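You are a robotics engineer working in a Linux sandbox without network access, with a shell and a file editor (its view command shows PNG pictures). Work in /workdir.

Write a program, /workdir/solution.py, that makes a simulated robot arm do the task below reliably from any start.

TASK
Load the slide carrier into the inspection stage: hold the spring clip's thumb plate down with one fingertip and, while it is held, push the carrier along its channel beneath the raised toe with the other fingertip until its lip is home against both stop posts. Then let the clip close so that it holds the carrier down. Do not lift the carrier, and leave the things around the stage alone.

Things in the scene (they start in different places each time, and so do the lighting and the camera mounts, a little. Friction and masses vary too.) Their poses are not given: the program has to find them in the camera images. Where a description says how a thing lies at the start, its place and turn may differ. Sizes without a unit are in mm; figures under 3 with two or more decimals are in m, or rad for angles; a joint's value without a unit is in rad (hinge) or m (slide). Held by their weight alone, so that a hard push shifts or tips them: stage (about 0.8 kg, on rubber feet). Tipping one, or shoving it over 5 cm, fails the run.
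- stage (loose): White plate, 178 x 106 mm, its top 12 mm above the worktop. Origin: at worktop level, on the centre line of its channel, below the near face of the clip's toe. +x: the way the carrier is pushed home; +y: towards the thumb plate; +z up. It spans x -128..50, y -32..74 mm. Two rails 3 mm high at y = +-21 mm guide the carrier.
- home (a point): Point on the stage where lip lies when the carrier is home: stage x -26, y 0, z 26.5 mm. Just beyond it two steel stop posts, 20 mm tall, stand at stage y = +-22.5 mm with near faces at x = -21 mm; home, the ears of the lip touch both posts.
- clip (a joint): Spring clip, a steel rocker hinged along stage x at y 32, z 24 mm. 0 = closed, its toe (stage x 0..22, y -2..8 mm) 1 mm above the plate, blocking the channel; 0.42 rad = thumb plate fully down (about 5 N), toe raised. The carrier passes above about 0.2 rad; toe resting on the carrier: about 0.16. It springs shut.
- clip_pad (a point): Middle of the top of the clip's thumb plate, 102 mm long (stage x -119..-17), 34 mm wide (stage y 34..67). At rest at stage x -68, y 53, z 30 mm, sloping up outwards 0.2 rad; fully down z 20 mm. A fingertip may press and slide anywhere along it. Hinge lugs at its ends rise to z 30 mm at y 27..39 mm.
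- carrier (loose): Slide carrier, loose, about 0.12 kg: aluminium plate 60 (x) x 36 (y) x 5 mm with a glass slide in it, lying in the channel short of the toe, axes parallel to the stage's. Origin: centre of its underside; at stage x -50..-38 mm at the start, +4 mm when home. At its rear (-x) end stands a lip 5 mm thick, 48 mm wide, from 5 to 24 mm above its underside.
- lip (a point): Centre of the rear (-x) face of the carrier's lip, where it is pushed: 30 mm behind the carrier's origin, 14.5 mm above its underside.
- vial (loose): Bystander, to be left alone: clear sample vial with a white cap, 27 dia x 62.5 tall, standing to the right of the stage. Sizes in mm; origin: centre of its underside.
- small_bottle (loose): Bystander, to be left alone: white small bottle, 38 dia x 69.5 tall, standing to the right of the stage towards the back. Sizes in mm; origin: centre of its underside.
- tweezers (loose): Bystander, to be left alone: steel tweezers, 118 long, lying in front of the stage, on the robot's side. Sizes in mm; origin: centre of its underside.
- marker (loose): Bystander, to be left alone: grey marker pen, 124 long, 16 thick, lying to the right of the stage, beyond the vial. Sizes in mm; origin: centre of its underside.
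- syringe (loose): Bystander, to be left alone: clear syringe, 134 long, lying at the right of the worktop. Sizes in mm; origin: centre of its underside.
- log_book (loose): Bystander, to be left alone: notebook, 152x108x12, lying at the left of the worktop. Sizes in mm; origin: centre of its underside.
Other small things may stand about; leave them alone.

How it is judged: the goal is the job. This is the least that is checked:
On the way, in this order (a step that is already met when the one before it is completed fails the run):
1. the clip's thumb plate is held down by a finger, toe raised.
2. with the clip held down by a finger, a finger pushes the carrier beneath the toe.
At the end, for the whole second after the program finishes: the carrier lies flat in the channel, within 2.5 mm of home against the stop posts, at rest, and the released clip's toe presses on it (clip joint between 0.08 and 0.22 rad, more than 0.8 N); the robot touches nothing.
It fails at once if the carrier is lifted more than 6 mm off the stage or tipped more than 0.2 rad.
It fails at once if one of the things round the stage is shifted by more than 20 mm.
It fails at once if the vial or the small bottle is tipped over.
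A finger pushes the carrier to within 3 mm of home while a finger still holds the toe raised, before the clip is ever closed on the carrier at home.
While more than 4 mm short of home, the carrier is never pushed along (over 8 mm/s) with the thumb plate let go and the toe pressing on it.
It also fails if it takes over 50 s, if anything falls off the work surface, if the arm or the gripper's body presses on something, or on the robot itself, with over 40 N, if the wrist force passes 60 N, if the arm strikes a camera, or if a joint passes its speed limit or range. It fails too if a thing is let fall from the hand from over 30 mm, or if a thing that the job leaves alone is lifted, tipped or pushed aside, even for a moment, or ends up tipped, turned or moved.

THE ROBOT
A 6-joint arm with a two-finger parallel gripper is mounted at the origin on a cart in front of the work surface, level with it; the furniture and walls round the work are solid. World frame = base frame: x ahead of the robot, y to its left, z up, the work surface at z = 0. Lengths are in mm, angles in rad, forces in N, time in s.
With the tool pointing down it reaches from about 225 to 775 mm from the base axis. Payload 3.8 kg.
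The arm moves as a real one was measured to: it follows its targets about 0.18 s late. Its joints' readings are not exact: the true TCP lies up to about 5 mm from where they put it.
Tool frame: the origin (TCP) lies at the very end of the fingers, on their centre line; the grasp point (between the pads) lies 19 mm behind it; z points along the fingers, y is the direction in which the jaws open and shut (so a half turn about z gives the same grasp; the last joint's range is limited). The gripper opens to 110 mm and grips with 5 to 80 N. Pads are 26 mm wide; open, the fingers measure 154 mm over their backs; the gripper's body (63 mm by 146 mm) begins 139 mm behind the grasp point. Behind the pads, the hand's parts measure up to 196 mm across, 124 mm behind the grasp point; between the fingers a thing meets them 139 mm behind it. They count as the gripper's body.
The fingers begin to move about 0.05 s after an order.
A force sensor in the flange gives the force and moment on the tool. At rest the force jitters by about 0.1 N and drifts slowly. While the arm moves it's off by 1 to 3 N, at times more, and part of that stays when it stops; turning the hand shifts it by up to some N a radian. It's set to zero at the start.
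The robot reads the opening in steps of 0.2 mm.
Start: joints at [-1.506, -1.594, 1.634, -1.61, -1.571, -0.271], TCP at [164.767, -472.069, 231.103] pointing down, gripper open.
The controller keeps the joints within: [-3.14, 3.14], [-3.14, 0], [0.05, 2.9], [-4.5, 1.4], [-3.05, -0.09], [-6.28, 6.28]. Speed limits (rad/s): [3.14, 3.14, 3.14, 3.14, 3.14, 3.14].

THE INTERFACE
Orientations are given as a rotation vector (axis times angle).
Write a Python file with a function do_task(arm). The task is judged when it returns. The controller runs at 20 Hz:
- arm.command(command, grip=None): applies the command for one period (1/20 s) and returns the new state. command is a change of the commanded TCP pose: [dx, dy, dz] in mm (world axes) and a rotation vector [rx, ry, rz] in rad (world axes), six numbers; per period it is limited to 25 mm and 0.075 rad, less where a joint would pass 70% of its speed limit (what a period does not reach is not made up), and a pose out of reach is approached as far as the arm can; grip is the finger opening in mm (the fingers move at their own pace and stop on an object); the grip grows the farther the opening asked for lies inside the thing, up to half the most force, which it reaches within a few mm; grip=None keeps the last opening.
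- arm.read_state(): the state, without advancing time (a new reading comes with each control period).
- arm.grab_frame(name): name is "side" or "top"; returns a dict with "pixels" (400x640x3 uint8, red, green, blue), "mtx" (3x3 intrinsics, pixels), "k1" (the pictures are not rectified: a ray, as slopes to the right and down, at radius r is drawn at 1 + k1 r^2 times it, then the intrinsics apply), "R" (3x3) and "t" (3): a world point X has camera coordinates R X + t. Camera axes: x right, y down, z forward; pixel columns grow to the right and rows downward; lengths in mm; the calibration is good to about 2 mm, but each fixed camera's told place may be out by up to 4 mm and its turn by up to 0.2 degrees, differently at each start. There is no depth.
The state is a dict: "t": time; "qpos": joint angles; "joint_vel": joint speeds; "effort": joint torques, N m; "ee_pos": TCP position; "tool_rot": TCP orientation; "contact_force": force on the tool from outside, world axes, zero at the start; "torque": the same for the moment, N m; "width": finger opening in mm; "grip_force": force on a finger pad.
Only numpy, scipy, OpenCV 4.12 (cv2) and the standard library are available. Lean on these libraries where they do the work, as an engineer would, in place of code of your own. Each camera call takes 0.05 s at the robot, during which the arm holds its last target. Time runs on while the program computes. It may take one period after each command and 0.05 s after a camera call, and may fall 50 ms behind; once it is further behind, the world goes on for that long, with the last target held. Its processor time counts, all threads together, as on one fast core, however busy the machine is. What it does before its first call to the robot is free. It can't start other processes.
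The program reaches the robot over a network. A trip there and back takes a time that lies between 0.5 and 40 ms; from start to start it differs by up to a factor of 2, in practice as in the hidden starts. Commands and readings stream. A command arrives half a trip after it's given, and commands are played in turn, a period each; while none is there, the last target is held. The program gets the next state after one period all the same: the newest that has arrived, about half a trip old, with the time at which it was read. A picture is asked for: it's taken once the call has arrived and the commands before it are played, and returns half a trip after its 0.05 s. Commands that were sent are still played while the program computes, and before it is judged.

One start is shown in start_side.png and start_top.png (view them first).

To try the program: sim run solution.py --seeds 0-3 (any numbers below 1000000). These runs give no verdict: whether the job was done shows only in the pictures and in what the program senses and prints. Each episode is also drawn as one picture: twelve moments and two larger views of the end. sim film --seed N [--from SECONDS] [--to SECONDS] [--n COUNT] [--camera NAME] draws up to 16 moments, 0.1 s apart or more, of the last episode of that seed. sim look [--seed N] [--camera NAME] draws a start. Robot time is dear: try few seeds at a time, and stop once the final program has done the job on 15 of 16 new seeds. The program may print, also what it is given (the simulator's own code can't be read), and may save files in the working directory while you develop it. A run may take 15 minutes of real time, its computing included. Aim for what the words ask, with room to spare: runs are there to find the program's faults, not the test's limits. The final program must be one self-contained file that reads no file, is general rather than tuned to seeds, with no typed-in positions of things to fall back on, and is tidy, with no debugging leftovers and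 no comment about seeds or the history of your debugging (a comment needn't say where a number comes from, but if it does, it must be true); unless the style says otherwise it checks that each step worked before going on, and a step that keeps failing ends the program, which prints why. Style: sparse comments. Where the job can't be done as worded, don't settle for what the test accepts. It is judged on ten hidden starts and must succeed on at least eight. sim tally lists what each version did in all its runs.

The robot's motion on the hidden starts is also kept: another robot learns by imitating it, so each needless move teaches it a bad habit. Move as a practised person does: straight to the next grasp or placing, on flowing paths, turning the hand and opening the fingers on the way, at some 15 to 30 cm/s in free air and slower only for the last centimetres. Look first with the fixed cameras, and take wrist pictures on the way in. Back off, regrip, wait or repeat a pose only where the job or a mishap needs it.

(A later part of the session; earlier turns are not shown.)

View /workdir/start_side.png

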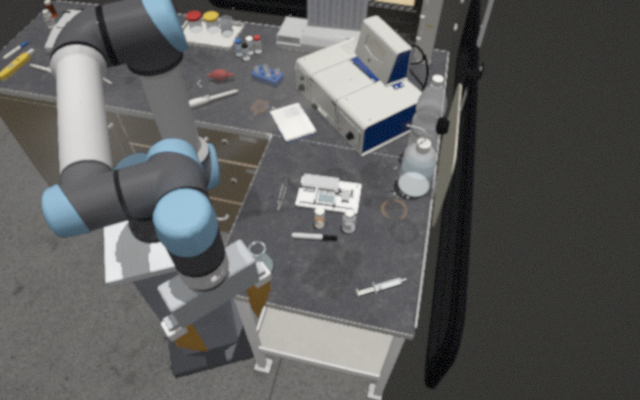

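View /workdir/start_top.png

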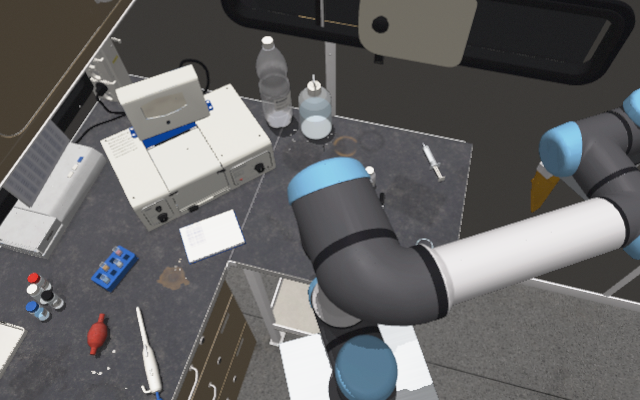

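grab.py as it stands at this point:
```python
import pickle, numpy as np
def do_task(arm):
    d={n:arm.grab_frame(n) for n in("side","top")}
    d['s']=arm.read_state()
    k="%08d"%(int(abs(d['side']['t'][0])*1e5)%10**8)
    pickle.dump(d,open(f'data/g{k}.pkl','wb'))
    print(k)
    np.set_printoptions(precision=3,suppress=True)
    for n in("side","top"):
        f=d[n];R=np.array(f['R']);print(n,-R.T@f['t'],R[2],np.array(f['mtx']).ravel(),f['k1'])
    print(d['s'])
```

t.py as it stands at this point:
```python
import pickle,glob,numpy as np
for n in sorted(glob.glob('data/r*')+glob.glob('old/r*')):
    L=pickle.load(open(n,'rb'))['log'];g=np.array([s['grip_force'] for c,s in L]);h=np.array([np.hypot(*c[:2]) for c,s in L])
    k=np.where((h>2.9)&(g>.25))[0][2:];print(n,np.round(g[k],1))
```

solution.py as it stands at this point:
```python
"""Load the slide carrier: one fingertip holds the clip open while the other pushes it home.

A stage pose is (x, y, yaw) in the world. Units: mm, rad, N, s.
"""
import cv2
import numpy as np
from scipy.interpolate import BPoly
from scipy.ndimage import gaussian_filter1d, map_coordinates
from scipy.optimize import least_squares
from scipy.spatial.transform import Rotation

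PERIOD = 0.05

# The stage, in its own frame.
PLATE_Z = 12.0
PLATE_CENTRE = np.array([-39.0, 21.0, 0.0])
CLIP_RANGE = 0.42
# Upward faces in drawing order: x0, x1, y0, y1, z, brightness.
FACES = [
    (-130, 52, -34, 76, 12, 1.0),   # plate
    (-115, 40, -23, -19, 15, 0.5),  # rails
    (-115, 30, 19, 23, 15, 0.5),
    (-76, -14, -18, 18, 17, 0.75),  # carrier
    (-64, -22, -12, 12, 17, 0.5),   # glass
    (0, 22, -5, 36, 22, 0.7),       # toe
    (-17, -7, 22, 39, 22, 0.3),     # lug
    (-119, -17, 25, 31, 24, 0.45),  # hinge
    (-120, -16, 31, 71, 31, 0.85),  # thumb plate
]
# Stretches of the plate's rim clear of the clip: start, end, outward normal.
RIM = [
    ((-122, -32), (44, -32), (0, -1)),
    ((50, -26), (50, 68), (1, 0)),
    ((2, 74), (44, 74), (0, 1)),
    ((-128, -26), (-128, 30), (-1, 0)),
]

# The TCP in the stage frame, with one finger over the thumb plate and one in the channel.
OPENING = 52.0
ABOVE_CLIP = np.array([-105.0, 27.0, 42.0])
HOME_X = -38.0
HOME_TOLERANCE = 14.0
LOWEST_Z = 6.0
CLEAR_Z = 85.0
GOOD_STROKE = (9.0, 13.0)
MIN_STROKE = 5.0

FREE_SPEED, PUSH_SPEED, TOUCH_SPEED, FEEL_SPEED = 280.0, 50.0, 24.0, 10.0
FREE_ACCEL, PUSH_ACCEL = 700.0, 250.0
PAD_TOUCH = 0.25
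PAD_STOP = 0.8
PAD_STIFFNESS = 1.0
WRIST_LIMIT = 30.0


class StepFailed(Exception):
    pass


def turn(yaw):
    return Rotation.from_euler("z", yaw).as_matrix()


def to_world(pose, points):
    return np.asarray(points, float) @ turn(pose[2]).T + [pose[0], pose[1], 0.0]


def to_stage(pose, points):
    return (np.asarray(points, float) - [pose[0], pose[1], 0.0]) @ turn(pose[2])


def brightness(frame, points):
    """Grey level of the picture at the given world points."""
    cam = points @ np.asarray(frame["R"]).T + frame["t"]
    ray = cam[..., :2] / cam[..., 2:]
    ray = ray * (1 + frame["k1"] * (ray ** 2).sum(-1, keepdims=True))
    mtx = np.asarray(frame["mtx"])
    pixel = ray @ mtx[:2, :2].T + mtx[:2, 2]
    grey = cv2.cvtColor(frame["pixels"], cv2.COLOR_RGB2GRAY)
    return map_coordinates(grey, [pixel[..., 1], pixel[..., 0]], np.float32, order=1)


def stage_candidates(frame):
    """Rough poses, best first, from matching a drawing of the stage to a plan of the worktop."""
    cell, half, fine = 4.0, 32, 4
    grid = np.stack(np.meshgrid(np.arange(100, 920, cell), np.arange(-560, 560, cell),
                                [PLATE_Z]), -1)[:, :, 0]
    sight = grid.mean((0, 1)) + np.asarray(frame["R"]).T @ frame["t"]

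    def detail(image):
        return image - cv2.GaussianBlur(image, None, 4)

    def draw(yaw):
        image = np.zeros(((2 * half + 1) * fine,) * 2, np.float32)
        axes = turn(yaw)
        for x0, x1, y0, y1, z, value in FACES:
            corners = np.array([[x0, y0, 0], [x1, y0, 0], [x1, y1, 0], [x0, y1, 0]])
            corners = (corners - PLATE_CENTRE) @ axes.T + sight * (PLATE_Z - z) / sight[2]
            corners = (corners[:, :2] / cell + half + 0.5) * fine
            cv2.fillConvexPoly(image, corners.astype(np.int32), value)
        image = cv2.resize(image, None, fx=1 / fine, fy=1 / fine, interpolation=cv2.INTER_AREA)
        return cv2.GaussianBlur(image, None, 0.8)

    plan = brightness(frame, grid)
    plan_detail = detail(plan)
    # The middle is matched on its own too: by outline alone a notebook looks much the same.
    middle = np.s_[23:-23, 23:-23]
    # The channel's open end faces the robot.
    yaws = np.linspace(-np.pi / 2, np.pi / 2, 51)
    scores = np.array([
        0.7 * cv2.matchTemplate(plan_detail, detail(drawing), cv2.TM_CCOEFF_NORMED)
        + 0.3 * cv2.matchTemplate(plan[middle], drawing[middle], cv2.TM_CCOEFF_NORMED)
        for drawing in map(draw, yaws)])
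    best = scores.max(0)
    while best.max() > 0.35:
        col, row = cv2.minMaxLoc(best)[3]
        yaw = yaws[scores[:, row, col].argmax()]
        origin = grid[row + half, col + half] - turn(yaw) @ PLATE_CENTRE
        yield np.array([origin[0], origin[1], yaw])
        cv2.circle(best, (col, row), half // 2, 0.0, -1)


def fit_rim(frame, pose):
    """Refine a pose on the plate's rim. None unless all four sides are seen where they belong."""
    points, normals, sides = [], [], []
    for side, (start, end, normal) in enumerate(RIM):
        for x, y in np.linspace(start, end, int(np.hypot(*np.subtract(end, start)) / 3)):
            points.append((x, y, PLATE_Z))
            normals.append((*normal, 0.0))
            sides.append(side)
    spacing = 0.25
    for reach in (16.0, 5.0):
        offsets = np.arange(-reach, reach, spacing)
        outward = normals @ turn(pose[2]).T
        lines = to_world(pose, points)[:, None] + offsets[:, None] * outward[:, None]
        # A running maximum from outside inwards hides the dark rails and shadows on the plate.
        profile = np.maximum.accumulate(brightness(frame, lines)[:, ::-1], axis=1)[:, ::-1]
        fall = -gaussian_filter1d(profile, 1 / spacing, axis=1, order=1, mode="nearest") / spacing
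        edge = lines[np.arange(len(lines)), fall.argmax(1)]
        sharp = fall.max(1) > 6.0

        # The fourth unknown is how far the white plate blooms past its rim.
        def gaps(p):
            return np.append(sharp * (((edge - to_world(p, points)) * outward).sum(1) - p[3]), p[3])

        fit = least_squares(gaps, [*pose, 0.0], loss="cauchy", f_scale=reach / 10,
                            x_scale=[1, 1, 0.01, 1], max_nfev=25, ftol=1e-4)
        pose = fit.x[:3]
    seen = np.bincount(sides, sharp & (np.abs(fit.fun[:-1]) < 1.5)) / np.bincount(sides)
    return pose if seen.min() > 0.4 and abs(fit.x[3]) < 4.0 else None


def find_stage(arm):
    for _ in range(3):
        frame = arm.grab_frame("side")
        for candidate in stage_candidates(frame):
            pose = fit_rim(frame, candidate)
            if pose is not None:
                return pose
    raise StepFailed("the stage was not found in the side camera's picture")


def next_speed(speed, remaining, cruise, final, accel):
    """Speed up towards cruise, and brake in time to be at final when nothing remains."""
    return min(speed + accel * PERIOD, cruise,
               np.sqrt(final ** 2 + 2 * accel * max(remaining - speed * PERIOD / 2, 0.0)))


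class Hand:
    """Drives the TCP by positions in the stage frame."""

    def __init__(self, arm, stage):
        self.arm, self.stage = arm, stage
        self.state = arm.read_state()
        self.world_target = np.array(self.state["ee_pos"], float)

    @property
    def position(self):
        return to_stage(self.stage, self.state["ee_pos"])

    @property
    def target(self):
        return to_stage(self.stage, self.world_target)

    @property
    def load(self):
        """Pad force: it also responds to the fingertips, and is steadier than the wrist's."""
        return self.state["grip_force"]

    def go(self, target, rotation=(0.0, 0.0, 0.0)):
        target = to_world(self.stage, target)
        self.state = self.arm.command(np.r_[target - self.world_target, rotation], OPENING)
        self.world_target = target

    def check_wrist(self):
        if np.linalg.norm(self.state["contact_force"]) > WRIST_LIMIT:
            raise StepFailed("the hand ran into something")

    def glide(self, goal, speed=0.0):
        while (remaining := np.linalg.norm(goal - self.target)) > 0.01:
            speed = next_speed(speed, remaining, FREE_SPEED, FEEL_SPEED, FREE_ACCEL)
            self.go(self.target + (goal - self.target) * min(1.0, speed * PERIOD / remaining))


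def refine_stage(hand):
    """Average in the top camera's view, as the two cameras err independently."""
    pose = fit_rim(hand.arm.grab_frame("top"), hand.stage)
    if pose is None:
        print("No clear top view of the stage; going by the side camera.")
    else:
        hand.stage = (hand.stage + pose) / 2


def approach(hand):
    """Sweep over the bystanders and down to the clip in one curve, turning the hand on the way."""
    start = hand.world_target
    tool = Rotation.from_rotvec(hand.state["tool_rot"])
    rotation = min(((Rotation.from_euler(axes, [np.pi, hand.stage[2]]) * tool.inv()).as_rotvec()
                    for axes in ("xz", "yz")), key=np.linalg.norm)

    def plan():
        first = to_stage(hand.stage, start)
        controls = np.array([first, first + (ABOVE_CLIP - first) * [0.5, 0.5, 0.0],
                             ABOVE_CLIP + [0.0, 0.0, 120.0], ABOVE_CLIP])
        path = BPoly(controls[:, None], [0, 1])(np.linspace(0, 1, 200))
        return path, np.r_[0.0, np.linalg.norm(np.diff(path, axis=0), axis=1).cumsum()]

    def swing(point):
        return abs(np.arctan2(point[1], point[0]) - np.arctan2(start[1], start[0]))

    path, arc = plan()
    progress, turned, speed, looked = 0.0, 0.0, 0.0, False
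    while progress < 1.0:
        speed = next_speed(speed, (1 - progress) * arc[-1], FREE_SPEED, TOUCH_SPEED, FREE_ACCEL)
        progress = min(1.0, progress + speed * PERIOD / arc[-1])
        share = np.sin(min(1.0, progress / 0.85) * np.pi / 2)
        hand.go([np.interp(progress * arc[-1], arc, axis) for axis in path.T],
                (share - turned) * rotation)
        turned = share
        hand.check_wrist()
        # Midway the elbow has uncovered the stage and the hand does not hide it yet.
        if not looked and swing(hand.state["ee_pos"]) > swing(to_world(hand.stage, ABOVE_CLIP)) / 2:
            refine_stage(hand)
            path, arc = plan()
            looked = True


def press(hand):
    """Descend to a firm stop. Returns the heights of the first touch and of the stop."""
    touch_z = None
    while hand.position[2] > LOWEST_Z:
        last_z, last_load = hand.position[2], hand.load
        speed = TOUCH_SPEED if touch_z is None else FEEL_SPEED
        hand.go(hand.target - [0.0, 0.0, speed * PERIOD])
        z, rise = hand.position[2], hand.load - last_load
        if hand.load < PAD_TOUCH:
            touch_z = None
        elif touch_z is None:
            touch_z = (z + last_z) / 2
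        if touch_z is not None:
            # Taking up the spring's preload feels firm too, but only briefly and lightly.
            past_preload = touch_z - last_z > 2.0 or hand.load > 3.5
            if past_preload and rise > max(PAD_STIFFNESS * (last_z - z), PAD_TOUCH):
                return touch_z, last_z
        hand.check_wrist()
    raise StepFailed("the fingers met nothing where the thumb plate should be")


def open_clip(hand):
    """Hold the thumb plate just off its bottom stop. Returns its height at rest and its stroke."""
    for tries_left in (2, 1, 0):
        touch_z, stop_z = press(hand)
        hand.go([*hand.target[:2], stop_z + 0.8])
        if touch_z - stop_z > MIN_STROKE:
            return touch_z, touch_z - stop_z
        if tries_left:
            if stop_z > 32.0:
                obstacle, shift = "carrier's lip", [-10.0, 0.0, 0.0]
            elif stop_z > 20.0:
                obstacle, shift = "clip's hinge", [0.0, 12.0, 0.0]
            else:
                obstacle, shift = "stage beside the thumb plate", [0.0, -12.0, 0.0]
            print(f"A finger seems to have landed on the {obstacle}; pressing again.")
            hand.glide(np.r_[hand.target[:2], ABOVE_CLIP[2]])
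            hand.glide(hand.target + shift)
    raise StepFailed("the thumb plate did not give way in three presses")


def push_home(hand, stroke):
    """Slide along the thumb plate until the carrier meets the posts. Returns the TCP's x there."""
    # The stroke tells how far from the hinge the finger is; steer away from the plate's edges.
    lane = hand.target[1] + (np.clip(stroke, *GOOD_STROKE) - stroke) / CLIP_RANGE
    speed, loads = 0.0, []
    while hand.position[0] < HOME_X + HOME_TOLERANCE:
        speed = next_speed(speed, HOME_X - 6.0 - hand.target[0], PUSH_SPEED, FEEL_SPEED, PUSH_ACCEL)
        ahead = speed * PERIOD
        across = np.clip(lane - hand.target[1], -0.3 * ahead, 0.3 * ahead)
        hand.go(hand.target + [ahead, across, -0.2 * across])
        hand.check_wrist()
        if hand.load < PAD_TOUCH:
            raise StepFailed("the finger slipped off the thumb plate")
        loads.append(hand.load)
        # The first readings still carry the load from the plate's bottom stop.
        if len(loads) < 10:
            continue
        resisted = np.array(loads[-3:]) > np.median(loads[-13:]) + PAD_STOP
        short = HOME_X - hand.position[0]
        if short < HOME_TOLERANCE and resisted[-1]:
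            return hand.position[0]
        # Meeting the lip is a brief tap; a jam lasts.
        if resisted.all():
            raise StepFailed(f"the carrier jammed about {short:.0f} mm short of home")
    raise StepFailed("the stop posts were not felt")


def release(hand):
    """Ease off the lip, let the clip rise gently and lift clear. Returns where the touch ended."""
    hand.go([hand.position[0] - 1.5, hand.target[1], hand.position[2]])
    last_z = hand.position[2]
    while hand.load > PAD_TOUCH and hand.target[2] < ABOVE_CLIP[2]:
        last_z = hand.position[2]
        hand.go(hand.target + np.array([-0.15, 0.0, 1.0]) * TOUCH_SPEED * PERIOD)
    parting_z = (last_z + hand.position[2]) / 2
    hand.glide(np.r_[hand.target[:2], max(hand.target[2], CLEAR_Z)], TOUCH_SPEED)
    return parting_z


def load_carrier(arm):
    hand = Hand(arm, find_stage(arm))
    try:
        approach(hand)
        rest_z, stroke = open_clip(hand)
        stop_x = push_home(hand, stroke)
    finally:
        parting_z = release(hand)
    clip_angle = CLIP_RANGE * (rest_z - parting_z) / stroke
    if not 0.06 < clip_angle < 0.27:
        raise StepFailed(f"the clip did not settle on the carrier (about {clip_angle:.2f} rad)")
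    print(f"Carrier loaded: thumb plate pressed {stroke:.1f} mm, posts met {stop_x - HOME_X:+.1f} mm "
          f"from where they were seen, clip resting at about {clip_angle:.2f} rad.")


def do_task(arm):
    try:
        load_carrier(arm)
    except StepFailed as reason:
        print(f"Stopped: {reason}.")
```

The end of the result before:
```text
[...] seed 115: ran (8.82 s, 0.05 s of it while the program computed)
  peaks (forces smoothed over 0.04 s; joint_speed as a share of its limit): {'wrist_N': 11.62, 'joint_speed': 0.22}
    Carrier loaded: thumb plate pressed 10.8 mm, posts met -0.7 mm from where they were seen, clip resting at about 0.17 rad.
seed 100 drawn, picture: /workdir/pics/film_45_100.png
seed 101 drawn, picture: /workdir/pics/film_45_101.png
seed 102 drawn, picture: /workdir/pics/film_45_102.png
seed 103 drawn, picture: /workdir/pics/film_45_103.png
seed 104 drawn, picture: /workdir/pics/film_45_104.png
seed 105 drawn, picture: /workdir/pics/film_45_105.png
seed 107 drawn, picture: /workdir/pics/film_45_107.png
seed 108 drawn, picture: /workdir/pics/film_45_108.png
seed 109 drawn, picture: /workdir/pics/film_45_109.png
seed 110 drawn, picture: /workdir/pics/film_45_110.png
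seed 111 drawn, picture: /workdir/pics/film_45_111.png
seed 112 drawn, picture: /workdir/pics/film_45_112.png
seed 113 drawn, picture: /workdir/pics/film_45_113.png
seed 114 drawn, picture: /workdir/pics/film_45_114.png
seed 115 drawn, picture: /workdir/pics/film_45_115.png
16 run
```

```bash
cd /workdir; sim look --seed 106; python3 -c "
import cv2
a=cv2.imread('pics/look_106.png')[110:290,230:460]
cv2.imwrite('z.png',cv2.resize(a,None,fx=5,fy=5,interpolation=cv2.INTER_CUBIC))"
```

View /workdir/z.png

View /workdir/pics/film_45_104.png

```text
picture: /workdir/pics/look_4.png
[ WARN:0@0.007] global loadsave.cpp:275 findDecoder imread_('pics/look_106.png'): can't open/read file: check file path/integrity
Traceback (most recent call last):
  File "<string>", line 3, in <module>
    a=cv2.imread('pics/look_106.png')[110:290,230:460]
      ~~~~~~~~~~~~~~~~~~~~~~~~~~~~~~~^^^^^^^^^^^^^^^^^
TypeError: 'NoneType' object is not subscriptable
```

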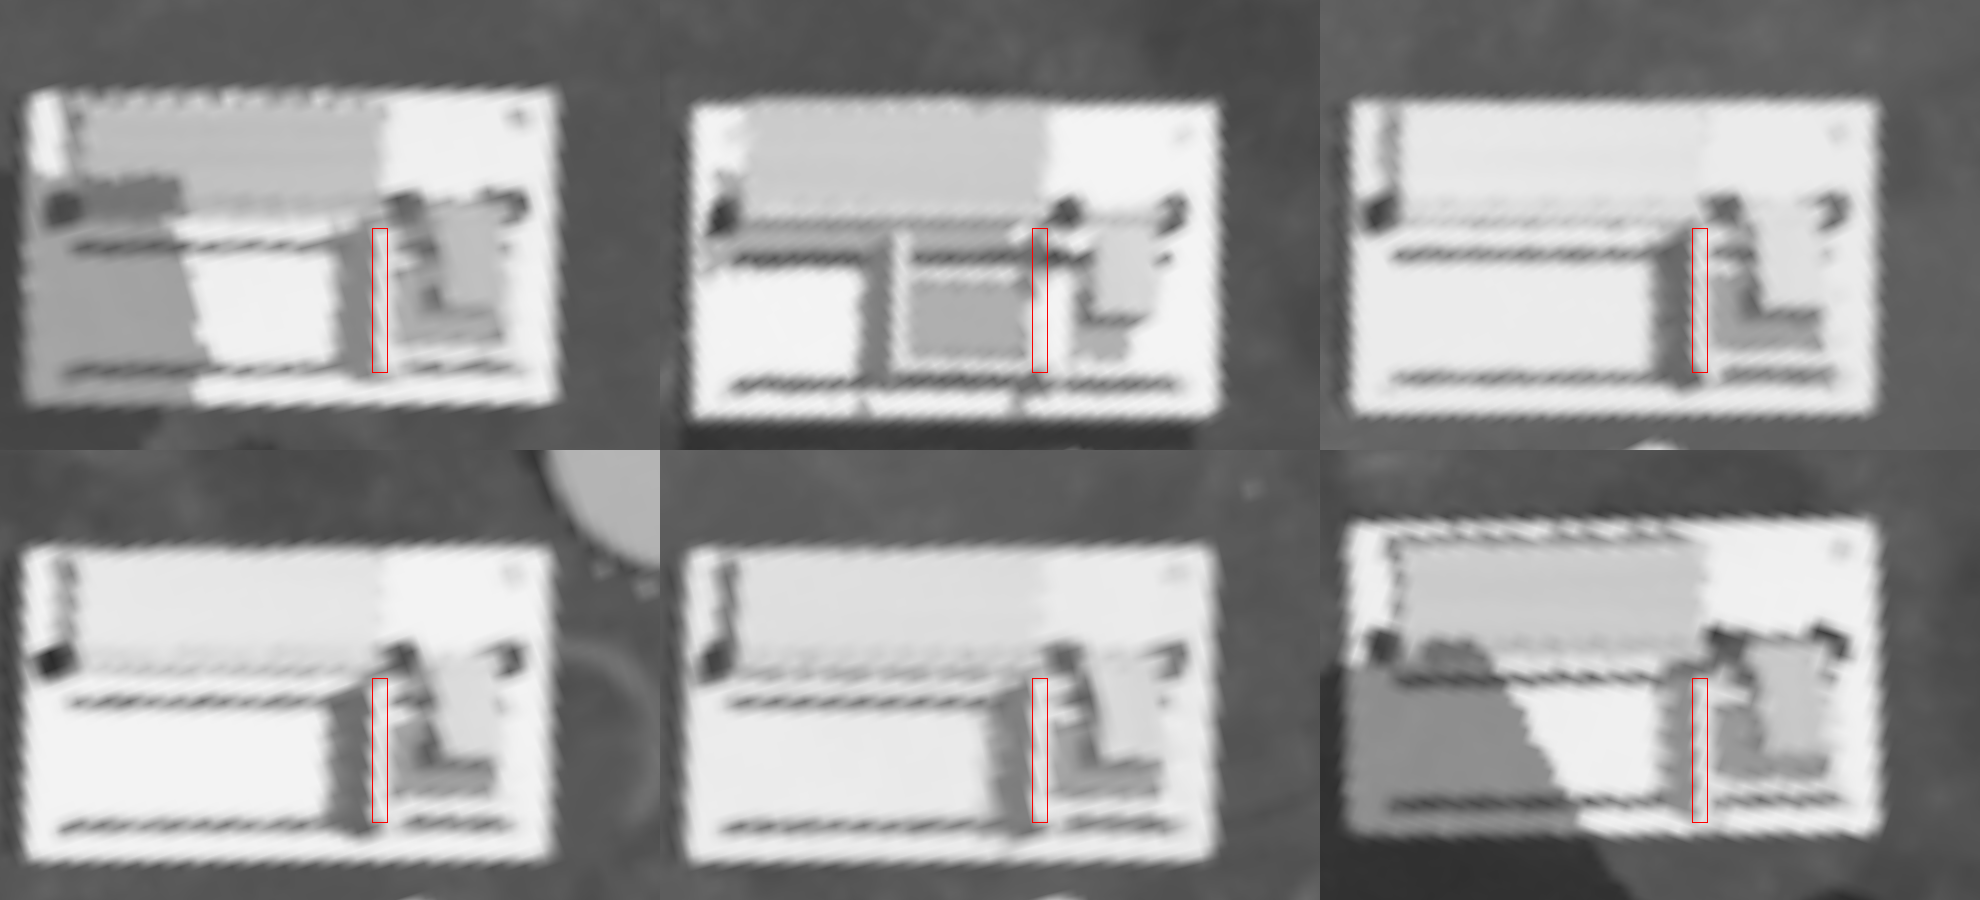

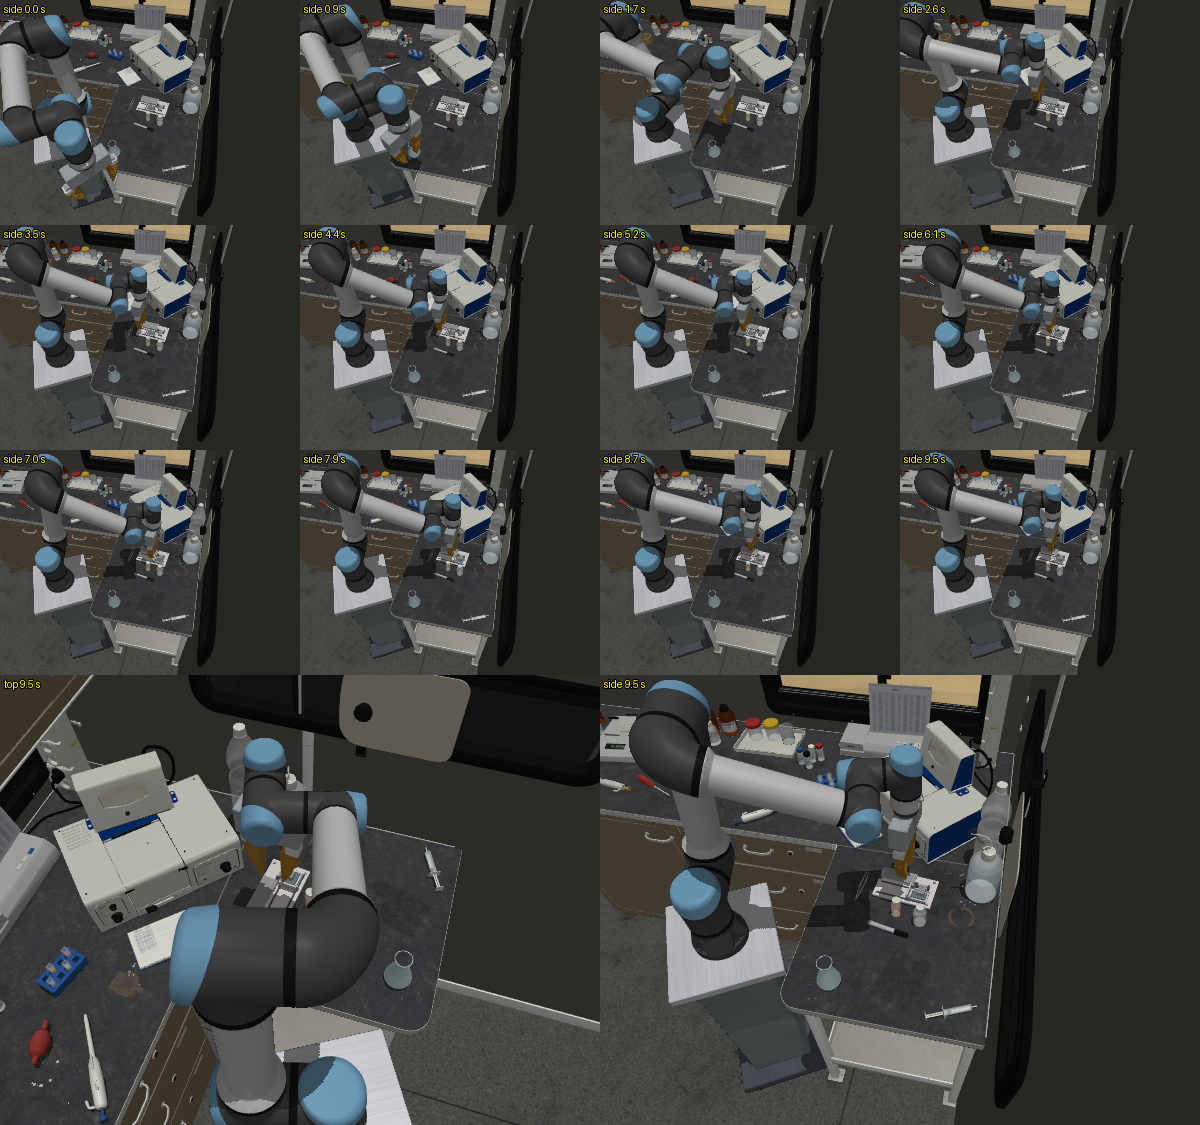

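```bash
cd /workdir; mv data/g* old; sim run grab.py --seeds 106 | head -4; cat > t.py <<'E'
import glob,pickle
src=open('solution.py').read().replace("        yield np.array","        print(' score %.2f'%best.max(),end=' ')\n        yield np.array").replace("    return pose if seen","    print(seen.round(2),fit.x.round(2),end=' ')\n    return pose if seen").replace("> 0.35","> 0.3")
exec(src);np.set_printoptions(suppress=True)
f=pickle.load(open(glob.glob('data/g*')[0],'rb'))['side']
for c in stage_candidates(f): print(c.round(2),fit_rim(f,c))
cv2.imwrite('z.png',cv2.resize(f['pixels'][110:290,230:460,::-1],None,fx=5,fy=5,interpolation=cv2.INTER_CUBIC))
E
python3 t.py
```

View /workdir/z.png

```text
seed 106: ran (1.44 s)
  peaks (forces smoothed over 0.04 s; joint_speed as a share of its limit): {'wrist_N': 0.03, 'joint_speed': 0.0}
  printed:
    50626084
 score 0.41 [0.64 1.   0.   0.94] [ 570.75 -141.25   -0.31    0.58] [ 570.6  -140.02   -0.31] None
 score 0.39 [0.89 0.   0.57 0.89] [492.46 302.41   1.66   1.33] [497.   311.     1.57] None
 score 0.38 [0.8  0.13 0.   0.  ] [619.1  208.02  -1.28  -0.  ] [621.36 205.    -1.32] None
 score 0.37 [0.65 0.   0.   0.22] [595.16 287.19  -1.27  -0.  ] [597.36 281.    -1.32] None
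 score 0.35 [0.   0.29 0.   0.  ] [2231.21  330.78   -1.45    0.  ] [384.05 214.68  -1.45] None
 score 0.34 [0.38 0.   1.   0.  ] [450.44 301.84  -1.49   1.5 ] [451.   305.    -1.57] None
 score 0.34 [0.04 0.45 0.14 0.06] [ 649.14 -135.84    1.29    1.48] [ 653.72 -131.94    1.45] None
 score 0.33 [0.   0.13 0.79 0.  ] [272.37 399.47   0.06   0.  ] [273.32 400.05   0.13] None
 score 0.32 [0.15 0.   0.5  0.  ] [ 567.55 -199.94    1.28    2.69] [ 579.61 -165.65    1.13] None
 score 0.32 [0. 0. 0. 0.] [ 616.72 -247.45    0.23    0.  ] [ 650.63 -230.32    1.01] None
 score 0.30 [0.   0.03 0.71 0.  ] [ 514.84 -109.34   -0.33   -0.  ] [ 464.55 -102.04   -0.25] None
 score 0.30 [0.93 0.   0.   0.06] [ 329.08 -472.18   -0.52   -0.  ] [ 320.06 -469.19   -0.5 ] None
 score 0.30 [0.09 0.   0.   0.28] [ 513.15 -194.67   -0.2     0.  ] [ 510.6  -180.02   -0.31] None
```

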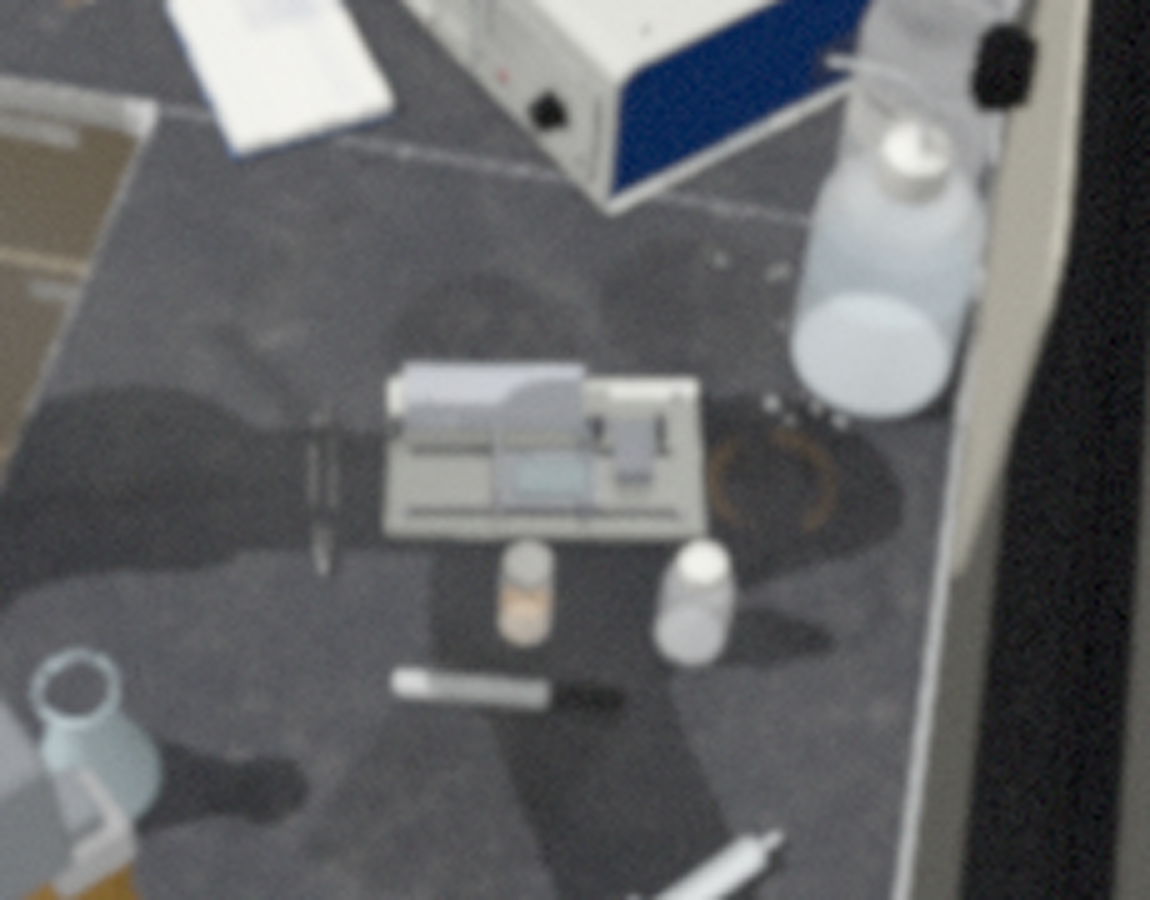

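```bash
cd /workdir; cp solution.py prev.py; python3 - <<'E'
s=open('solution.py').read()
def r(a,b):
    global s
    assert s.count(a)==1,a
    s=s.replace(a,b)
r("    seen = np.bincount(sides, sharp & (np.abs(fit.fun[:-1]) < 1.5))","    # The tolerance allows for a lit side blooming more than a shaded one.\n    seen = np.bincount(sides, sharp & (np.abs(fit.fun[:-1]) < 3.5))")
r("best.max() > 0.35","best.max() > 0.25")
r("fall.max(1) > 6.0","fall.max(1) > 5.0")
r("    plan = brightness(frame, grid)\n","    # On a log scale the contrast is much the same in light and in shadow.\n    plan = np.log(brightness(frame, grid) + 10.0)\n")
open('solution.py','w').write(s)
E
cat > t.py <<'E'
import glob,pickle,prev,solution as S,numpy as np,cv2
np.set_printoptions(suppress=True,precision=2)
rng=np.random.default_rng(0);F=[]
for n in glob.glob('data/[gr]*')+glob.glob('old/[gr]*'):
    d=pickle.load(open(n,'rb'));F.append((n[-12:],d['side'] if 'side' in d else d['fr'][0][1]))
def find(M,f):
    for i,c in enumerate(M.stage_candidates(f)):
        if (p:=M.fit_rim(f,c)) is not None:return p
bad={prev:0,S:0};N=0;E=[]
for n,f in dict(F).items():
    acc=[(i,p) for i,c in enumerate(S.stage_candidates(f)) if (p:=S.fit_rim(f,c)) is not None];print(n,acc)
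    p=acc[0][1];q=f['mtx']@(f['R']@S.to_world(p,S.PLATE_CENTRE)+f['t']);q=q[:2]/q[2]
    for k in range(6):
        m=np.zeros((400,640),'f4');a=rng.uniform(0,6.3);c=q+rng.normal(0,15,2);d=np.array([np.cos(a),np.sin(a)])*200
        cv2.line(m,tuple((c-d).astype(int).tolist()),tuple((c+d).astype(int).tolist()),1,int(rng.uniform(25,45)))
        g=dict(f,pixels=(f['pixels']*(1-.36*cv2.GaussianBlur(m,None,1))[...,None]).astype('u1'));N+=1
        for M in bad:
            r=find(M,g)
            if r is None or np.abs(r-p).max()>3: bad[M]+=1;M is S and print('  miss',r)
            elif M is S:E.append(np.abs(r-p))
print(N,list(bad.values()),np.max(E,0))
E
python3 t.py
```

```text
50626084.pkl [(0, array([ 570.75, -141.24,   -0.31]))]
  miss None
  miss None
48050615.pkl [(0, array([528.11, -42.07,  -0.71]))]
48250231.pkl [(0, array([498.31, -50.36,  -0.39]))]
49098785.pkl [(0, array([ 523.02, -117.03,   -0.65]))]
49748375.pkl [(0, array([584.33, -41.11,  -0.49]))]
49561521.pkl [(0, array([ 601.57, -123.81,   -0.57]))]
49925172.pkl [(0, array([ 568.87, -158.11,   -0.66]))]
47549771.pkl [(0, array([ 505.32, -150.34,   -0.47]))]
49448374.pkl [(0, array([ 464.8 , -215.43,   -0.  ]))]
50032353.pkl [(0, array([532.23, -57.22,   0.08]))]
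48469594.pkl [(0, array([486.93, -49.19,  -0.53]))]
48502256.pkl [(0, array([ 547.5 , -118.07,    0.16]))]
49104746.pkl [(0, array([ 566.77, -188.94,   -0.19]))]
47726468.pkl [(0, array([ 491.86, -224.99,   -0.6 ]))]
49555695.pkl [(0, array([ 504.29, -105.52,   -0.7 ]))]
50340898.pkl [(0, array([534.82, -63.1 ,   0.01]))]
47914288.pkl [(0, array([555.  , -37.53,  -0.73]))]
102 [7, 2] [1.24 2.76 0.02]
```

```bash
cd /workdir; sim run solution.py --seeds 106 | tee o.txt; grep -q loaded o.txt && sim run solution.py --seeds 200-215 | grep -v -e printed: -e drawn; sim tally | tail -8
python3 - <<'E'
import cv2,glob,numpy as np
T=[cv2.resize(cv2.imread(n)[820:980,830:1020],None,fx=2.6,fy=2.6,interpolation=cv2.INTER_CUBIC) for n in sorted(glob.glob('pics/film_*_2??.png'))]
while len(T)%4:T.append(T[0]*0)
cv2.imwrite('z.png',np.vstack([np.hstack(T[i:i+4]) for i in range(0,len(T),4)]))
E
```

View /workdir/z.png

```text
seed 106: ran (8.8 s, 0.05 s of it while the program computed)
  peaks (forces smoothed over 0.04 s; joint_speed as a share of its limit): {'wrist_N': 10.6, 'joint_speed': 0.2}
  printed:
    Carrier loaded: thumb plate pressed 8.5 mm, posts met +2.0 mm from where they were seen, clip resting at about 0.09 rad.
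seed 106 drawn, picture: /workdir/pics/film_47_106.png
1 run
seed 200: ran (9.42 s, 0.05 s of it while the program computed)
  peaks (forces smoothed over 0.04 s; joint_speed as a share of its limit): {'wrist_N': 11.11, 'joint_speed': 0.21}
    Carrier loaded: thumb plate pressed 10.6 mm, posts met +2.8 mm from where they were seen, clip resting at about 0.15 rad.
seed 201: ran (9.12 s, 0.05 s of it while the program computed)
  peaks (forces smoothed over 0.04 s; joint_speed as a share of its limit): {'wrist_N': 9.98, 'joint_speed': 0.23}
    Carrier loaded: thumb plate pressed 12.7 mm, posts met -0.9 mm from where they were seen, clip resting at about 0.16 rad.
seed 202: ran (8.77 s, 0.05 s of it while the program computed)
  peaks (forces smoothed over 0.04 s; joint_speed as a share of its limit): {'wrist_N': 11.65, 'joint_speed': 0.22}
    Carrier loaded: thumb plate pressed 11.8 mm, posts met -3.0 mm from where they were seen, clip resting at about 0.15 rad.
seed 203: ran (9.04 s, 0.05 s of it while the program computed)
  peaks (forces smoothed over 0.04 s; joint_speed as a share of its limit): {'wrist_N': 10.38, 'joint_speed': 0.2}
    Carrier loaded: thumb plate pressed 12.5 mm, posts met +2.0 mm from where they were seen, clip resting at about 0.15 rad.
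seed 204: ran (9.27 s, 0.05 s of it while the program computed)
  peaks (forces smoothed over 0.04 s; joint_speed as a share of its limit): {'wrist_N': 11.2, 'joint_speed': 0.22}
    Carrier loaded: thumb plate pressed 10.5 mm, posts met +1.0 mm from where they were seen, clip resting at about 0.14 rad.
seed 205: ran (9.25 s, 0.06 s of it while the program computed)
  peaks (forces smoothed over 0.04 s; joint_speed as a share of its limit): {'wrist_N': 11.71, 'joint_speed': 0.2}
    Carrier loaded: thumb plate pressed 10.5 mm, posts met +3.4 mm from where they were seen, clip resting at about 0.14 rad.
seed 206: ran (8.72 s, 0.05 s of it while the program computed)
  peaks (forces smoothed over 0.04 s; joint_speed as a share of its limit): {'wrist_N': 10.33, 'joint_speed': 0.21}
    Carrier loaded: thumb plate pressed 10.8 mm, posts met +0.9 mm from where they were seen, clip resting at about 0.17 rad.
seed 207: ran (9.03 s, 0.06 s of it while the program computed)
  peaks (forces smoothed over 0.04 s; joint_speed as a share of its limit): {'wrist_N': 10.88, 'joint_speed': 0.2}
    Carrier loaded: thumb plate pressed 10.7 mm, posts met +2.3 mm from where they were seen, clip resting at about 0.15 rad.
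seed 208: ran (8.5 s, 0.05 s of it while the program computed)
  peaks (forces smoothed over 0.04 s; joint_speed as a share of its limit): {'wrist_N': 10.58, 'joint_speed': 0.2}
    Carrier loaded: thumb plate pressed 10.5 mm, posts met -2.8 mm from where they were seen, clip resting at about 0.14 rad.
seed 209: ran (8.97 s, 0.05 s of it while the program computed)
  peaks (forces smoothed over 0.04 s; joint_speed as a share of its limit): {'wrist_N': 10.23, 'joint_speed': 0.2}
    Carrier loaded: thumb plate pressed 10.6 mm, posts met +1.5 mm from where they were seen, clip resting at about 0.15 rad.
seed 210: ran (8.54 s, 0.06 s of it while the program computed)
  peaks (forces smoothed over 0.04 s; joint_speed as a share of its limit): {'wrist_N': 10.01, 'joint_speed': 0.21}
    Carrier loaded: thumb plate pressed 10.8 mm, posts met +0.0 mm from where they were seen, clip resting at about 0.17 rad.
seed 211: ran (8.9 s, 0.05 s of it while the program computed)
  peaks (forces smoothed over 0.04 s; joint_speed as a share of its limit): {'wrist_N': 12.32, 'joint_speed': 0.2}
    Carrier loaded: thumb plate pressed 10.6 mm, posts met +1.9 mm from where they were seen, clip resting at about 0.15 rad.
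seed 212: ran (8.3 s)
  peaks (forces smoothed over 0.04 s; joint_speed as a share of its limit): {'wrist_N': 10.61, 'joint_speed': 0.22}
    Carrier loaded: thumb plate pressed 10.1 mm, posts met -1.0 mm from where they were seen, clip resting at about 0.14 rad.
seed 213: ran (9.27 s)
  peaks (forces smoothed over 0.04 s; joint_speed as a share of its limit): {'wrist_N': 10.55, 'joint_speed': 0.24}
    Carrier loaded: thumb plate pressed 9.1 mm, posts met +3.5 mm from where they were seen, clip resting at about 0.11 rad.
seed 214: ran (8.37 s, 0.05 s of it while the program computed)
  peaks (forces smoothed over 0.04 s; joint_speed as a share of its limit): {'wrist_N': 10.84, 'joint_speed': 0.25}
    Carrier loaded: thumb plate pressed 11.2 mm, posts met -1.9 mm from where they were seen, clip resting at about 0.12 rad.
seed 215: ran (8.55 s)
  peaks (forces smoothed over 0.04 s; joint_speed as a share of its limit): {'wrist_N': 9.05, 'joint_speed': 0.22}
    Carrier loaded: thumb plate pressed 12.6 mm, posts met -2.4 mm from where they were seen, clip resting at about 0.15 rad.
16 run
version 7, dev.py: 1 runs, on seeds 11; peak wrist force 8 N, highest fall 0 mm, largest shift of a thing to be left alone 0 mm
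version 8, dev.py: 1 runs, on seeds 12; peak wrist force 28 N, highest fall 0 mm, largest shift of a thing to be left alone 0 mm
version 9, dev.py: 1 runs, on seeds 13; peak wrist force 12 N, highest fall 0 mm, largest shift of a thing to be left alone 0 mm
version 10, dev.py: 1 runs, on seeds 14; peak wrist force 11 N, highest fall 0 mm, largest shift of a thing to be left alone 0 mm
version 11, dev.py: 1 runs, on seeds 15; peak wrist force 11 N, highest fall 0 mm, largest shift of a thing to be left alone 0 mm
version 12, dev.py: 1 runs, on seeds 11; peak wrist force 10 N, highest fall 0 mm, largest shift of a thing to be left alone 0 mm
version 13, solution.py: 16 runs, on seeds 100-115; peak wrist force 12 N, highest fall 0 mm, largest shift of a thing to be left alone 0 mm
version 14, solution.py as it stands: 17 runs, on seeds 106,200-215; peak wrist force 12 N, highest fall 0 mm, largest shift of a thing to be left alone 0 mm
```

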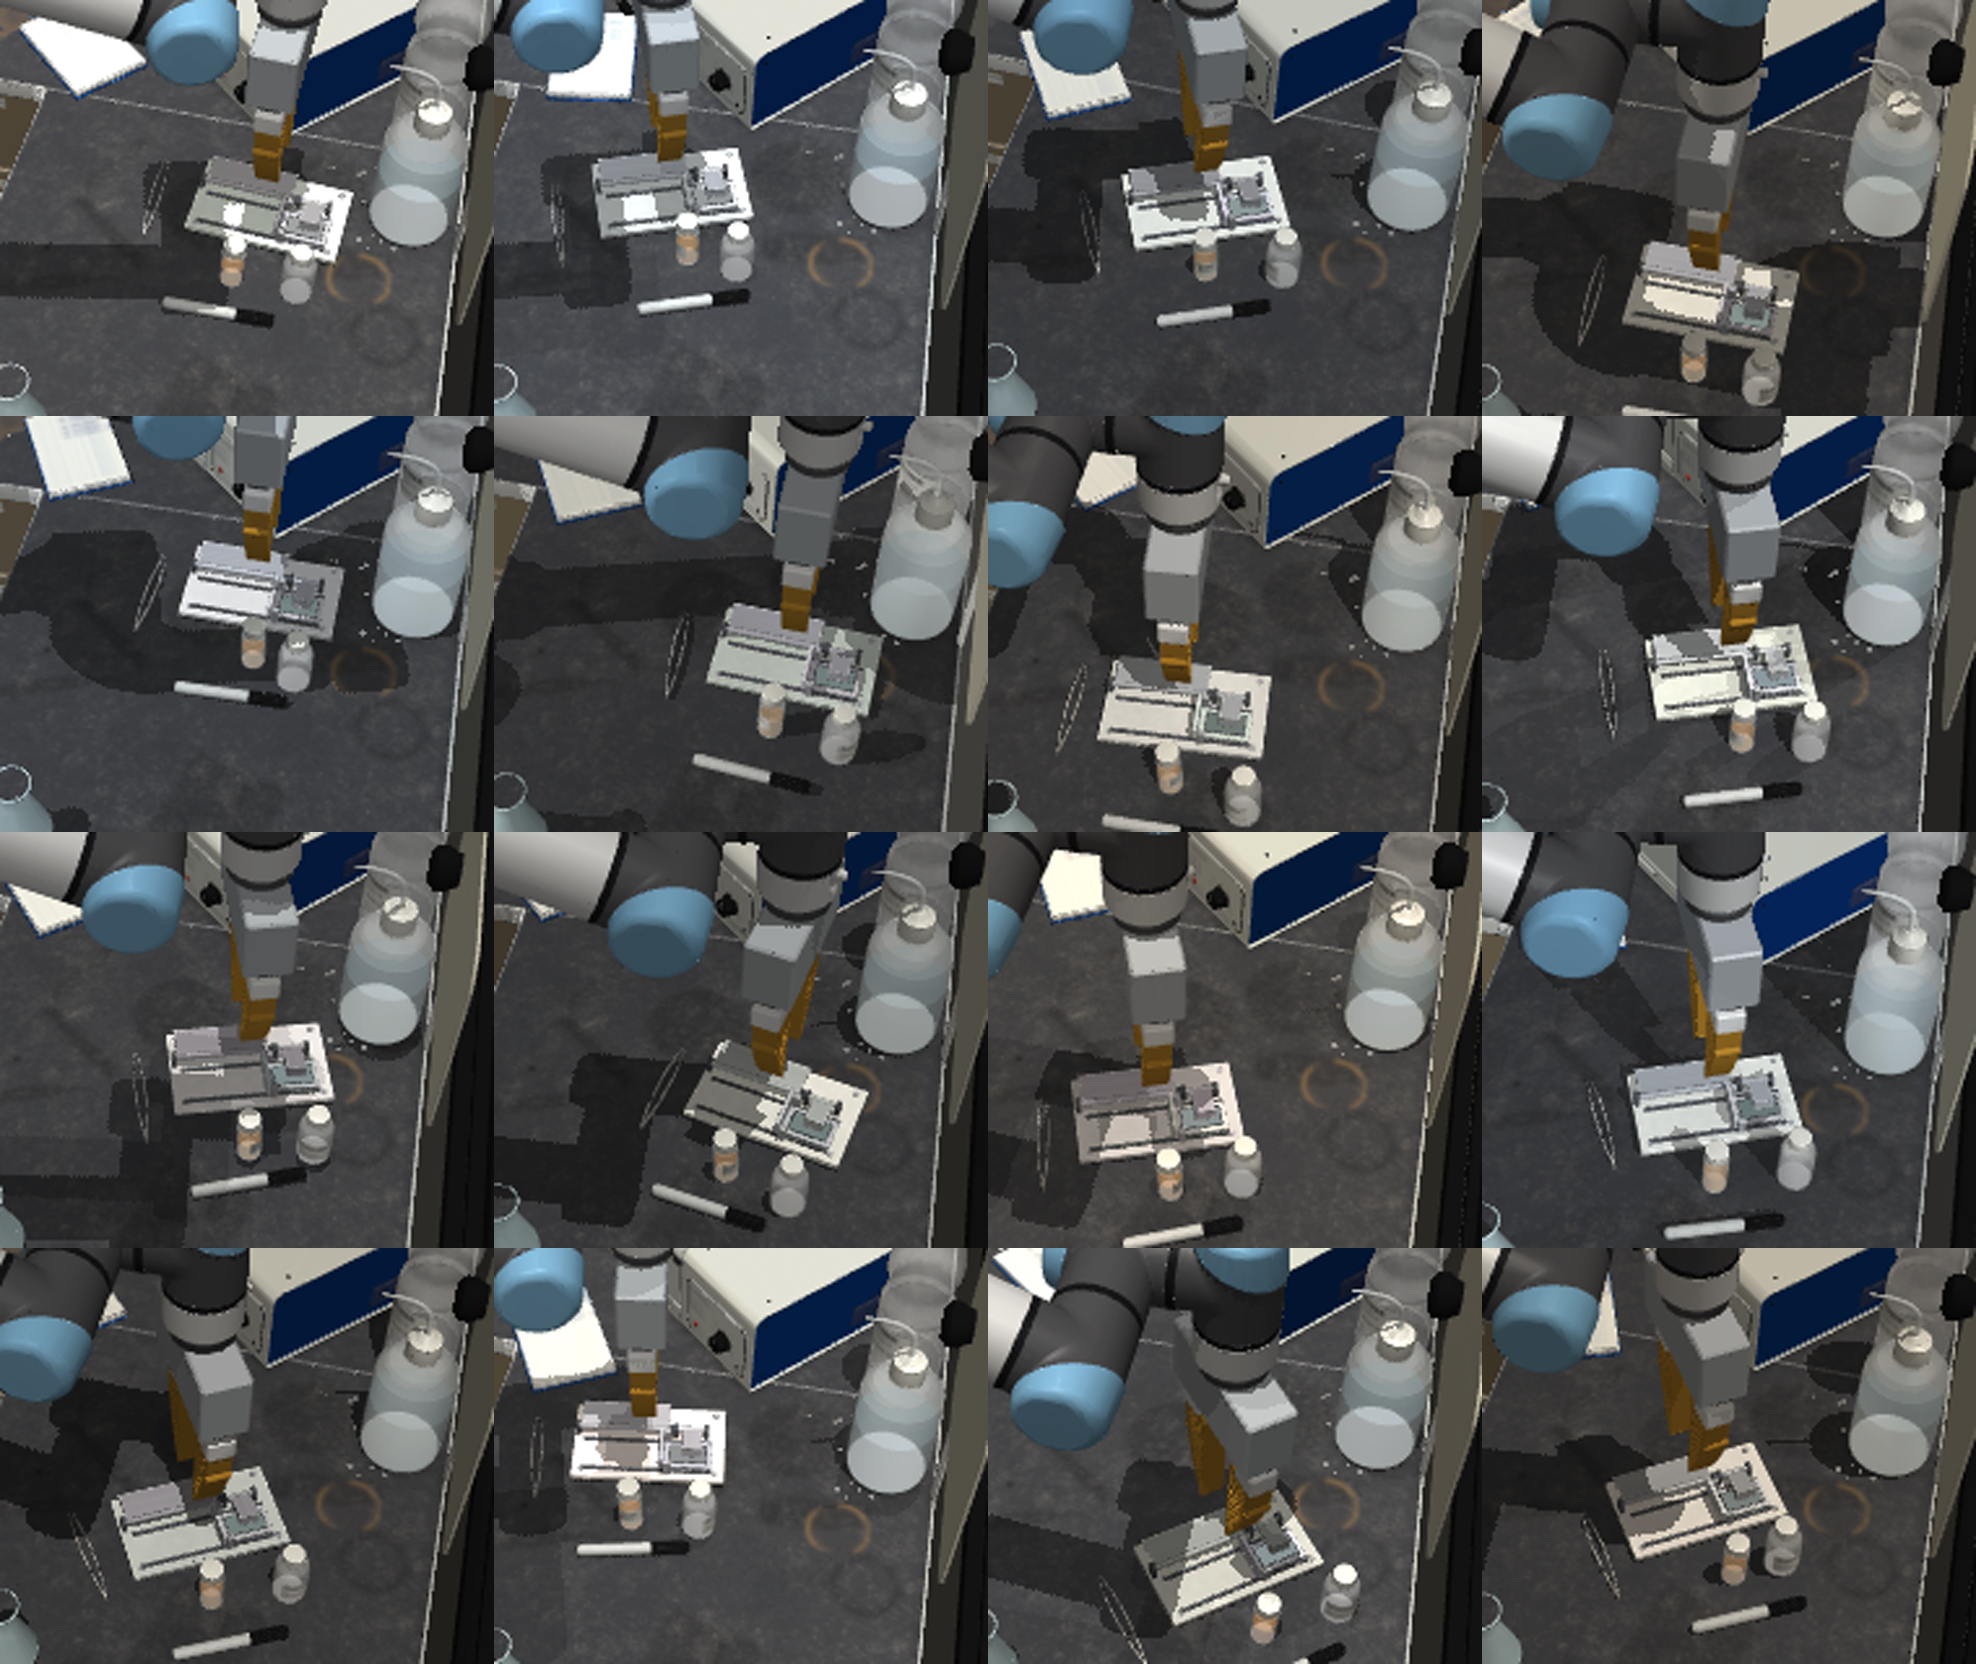

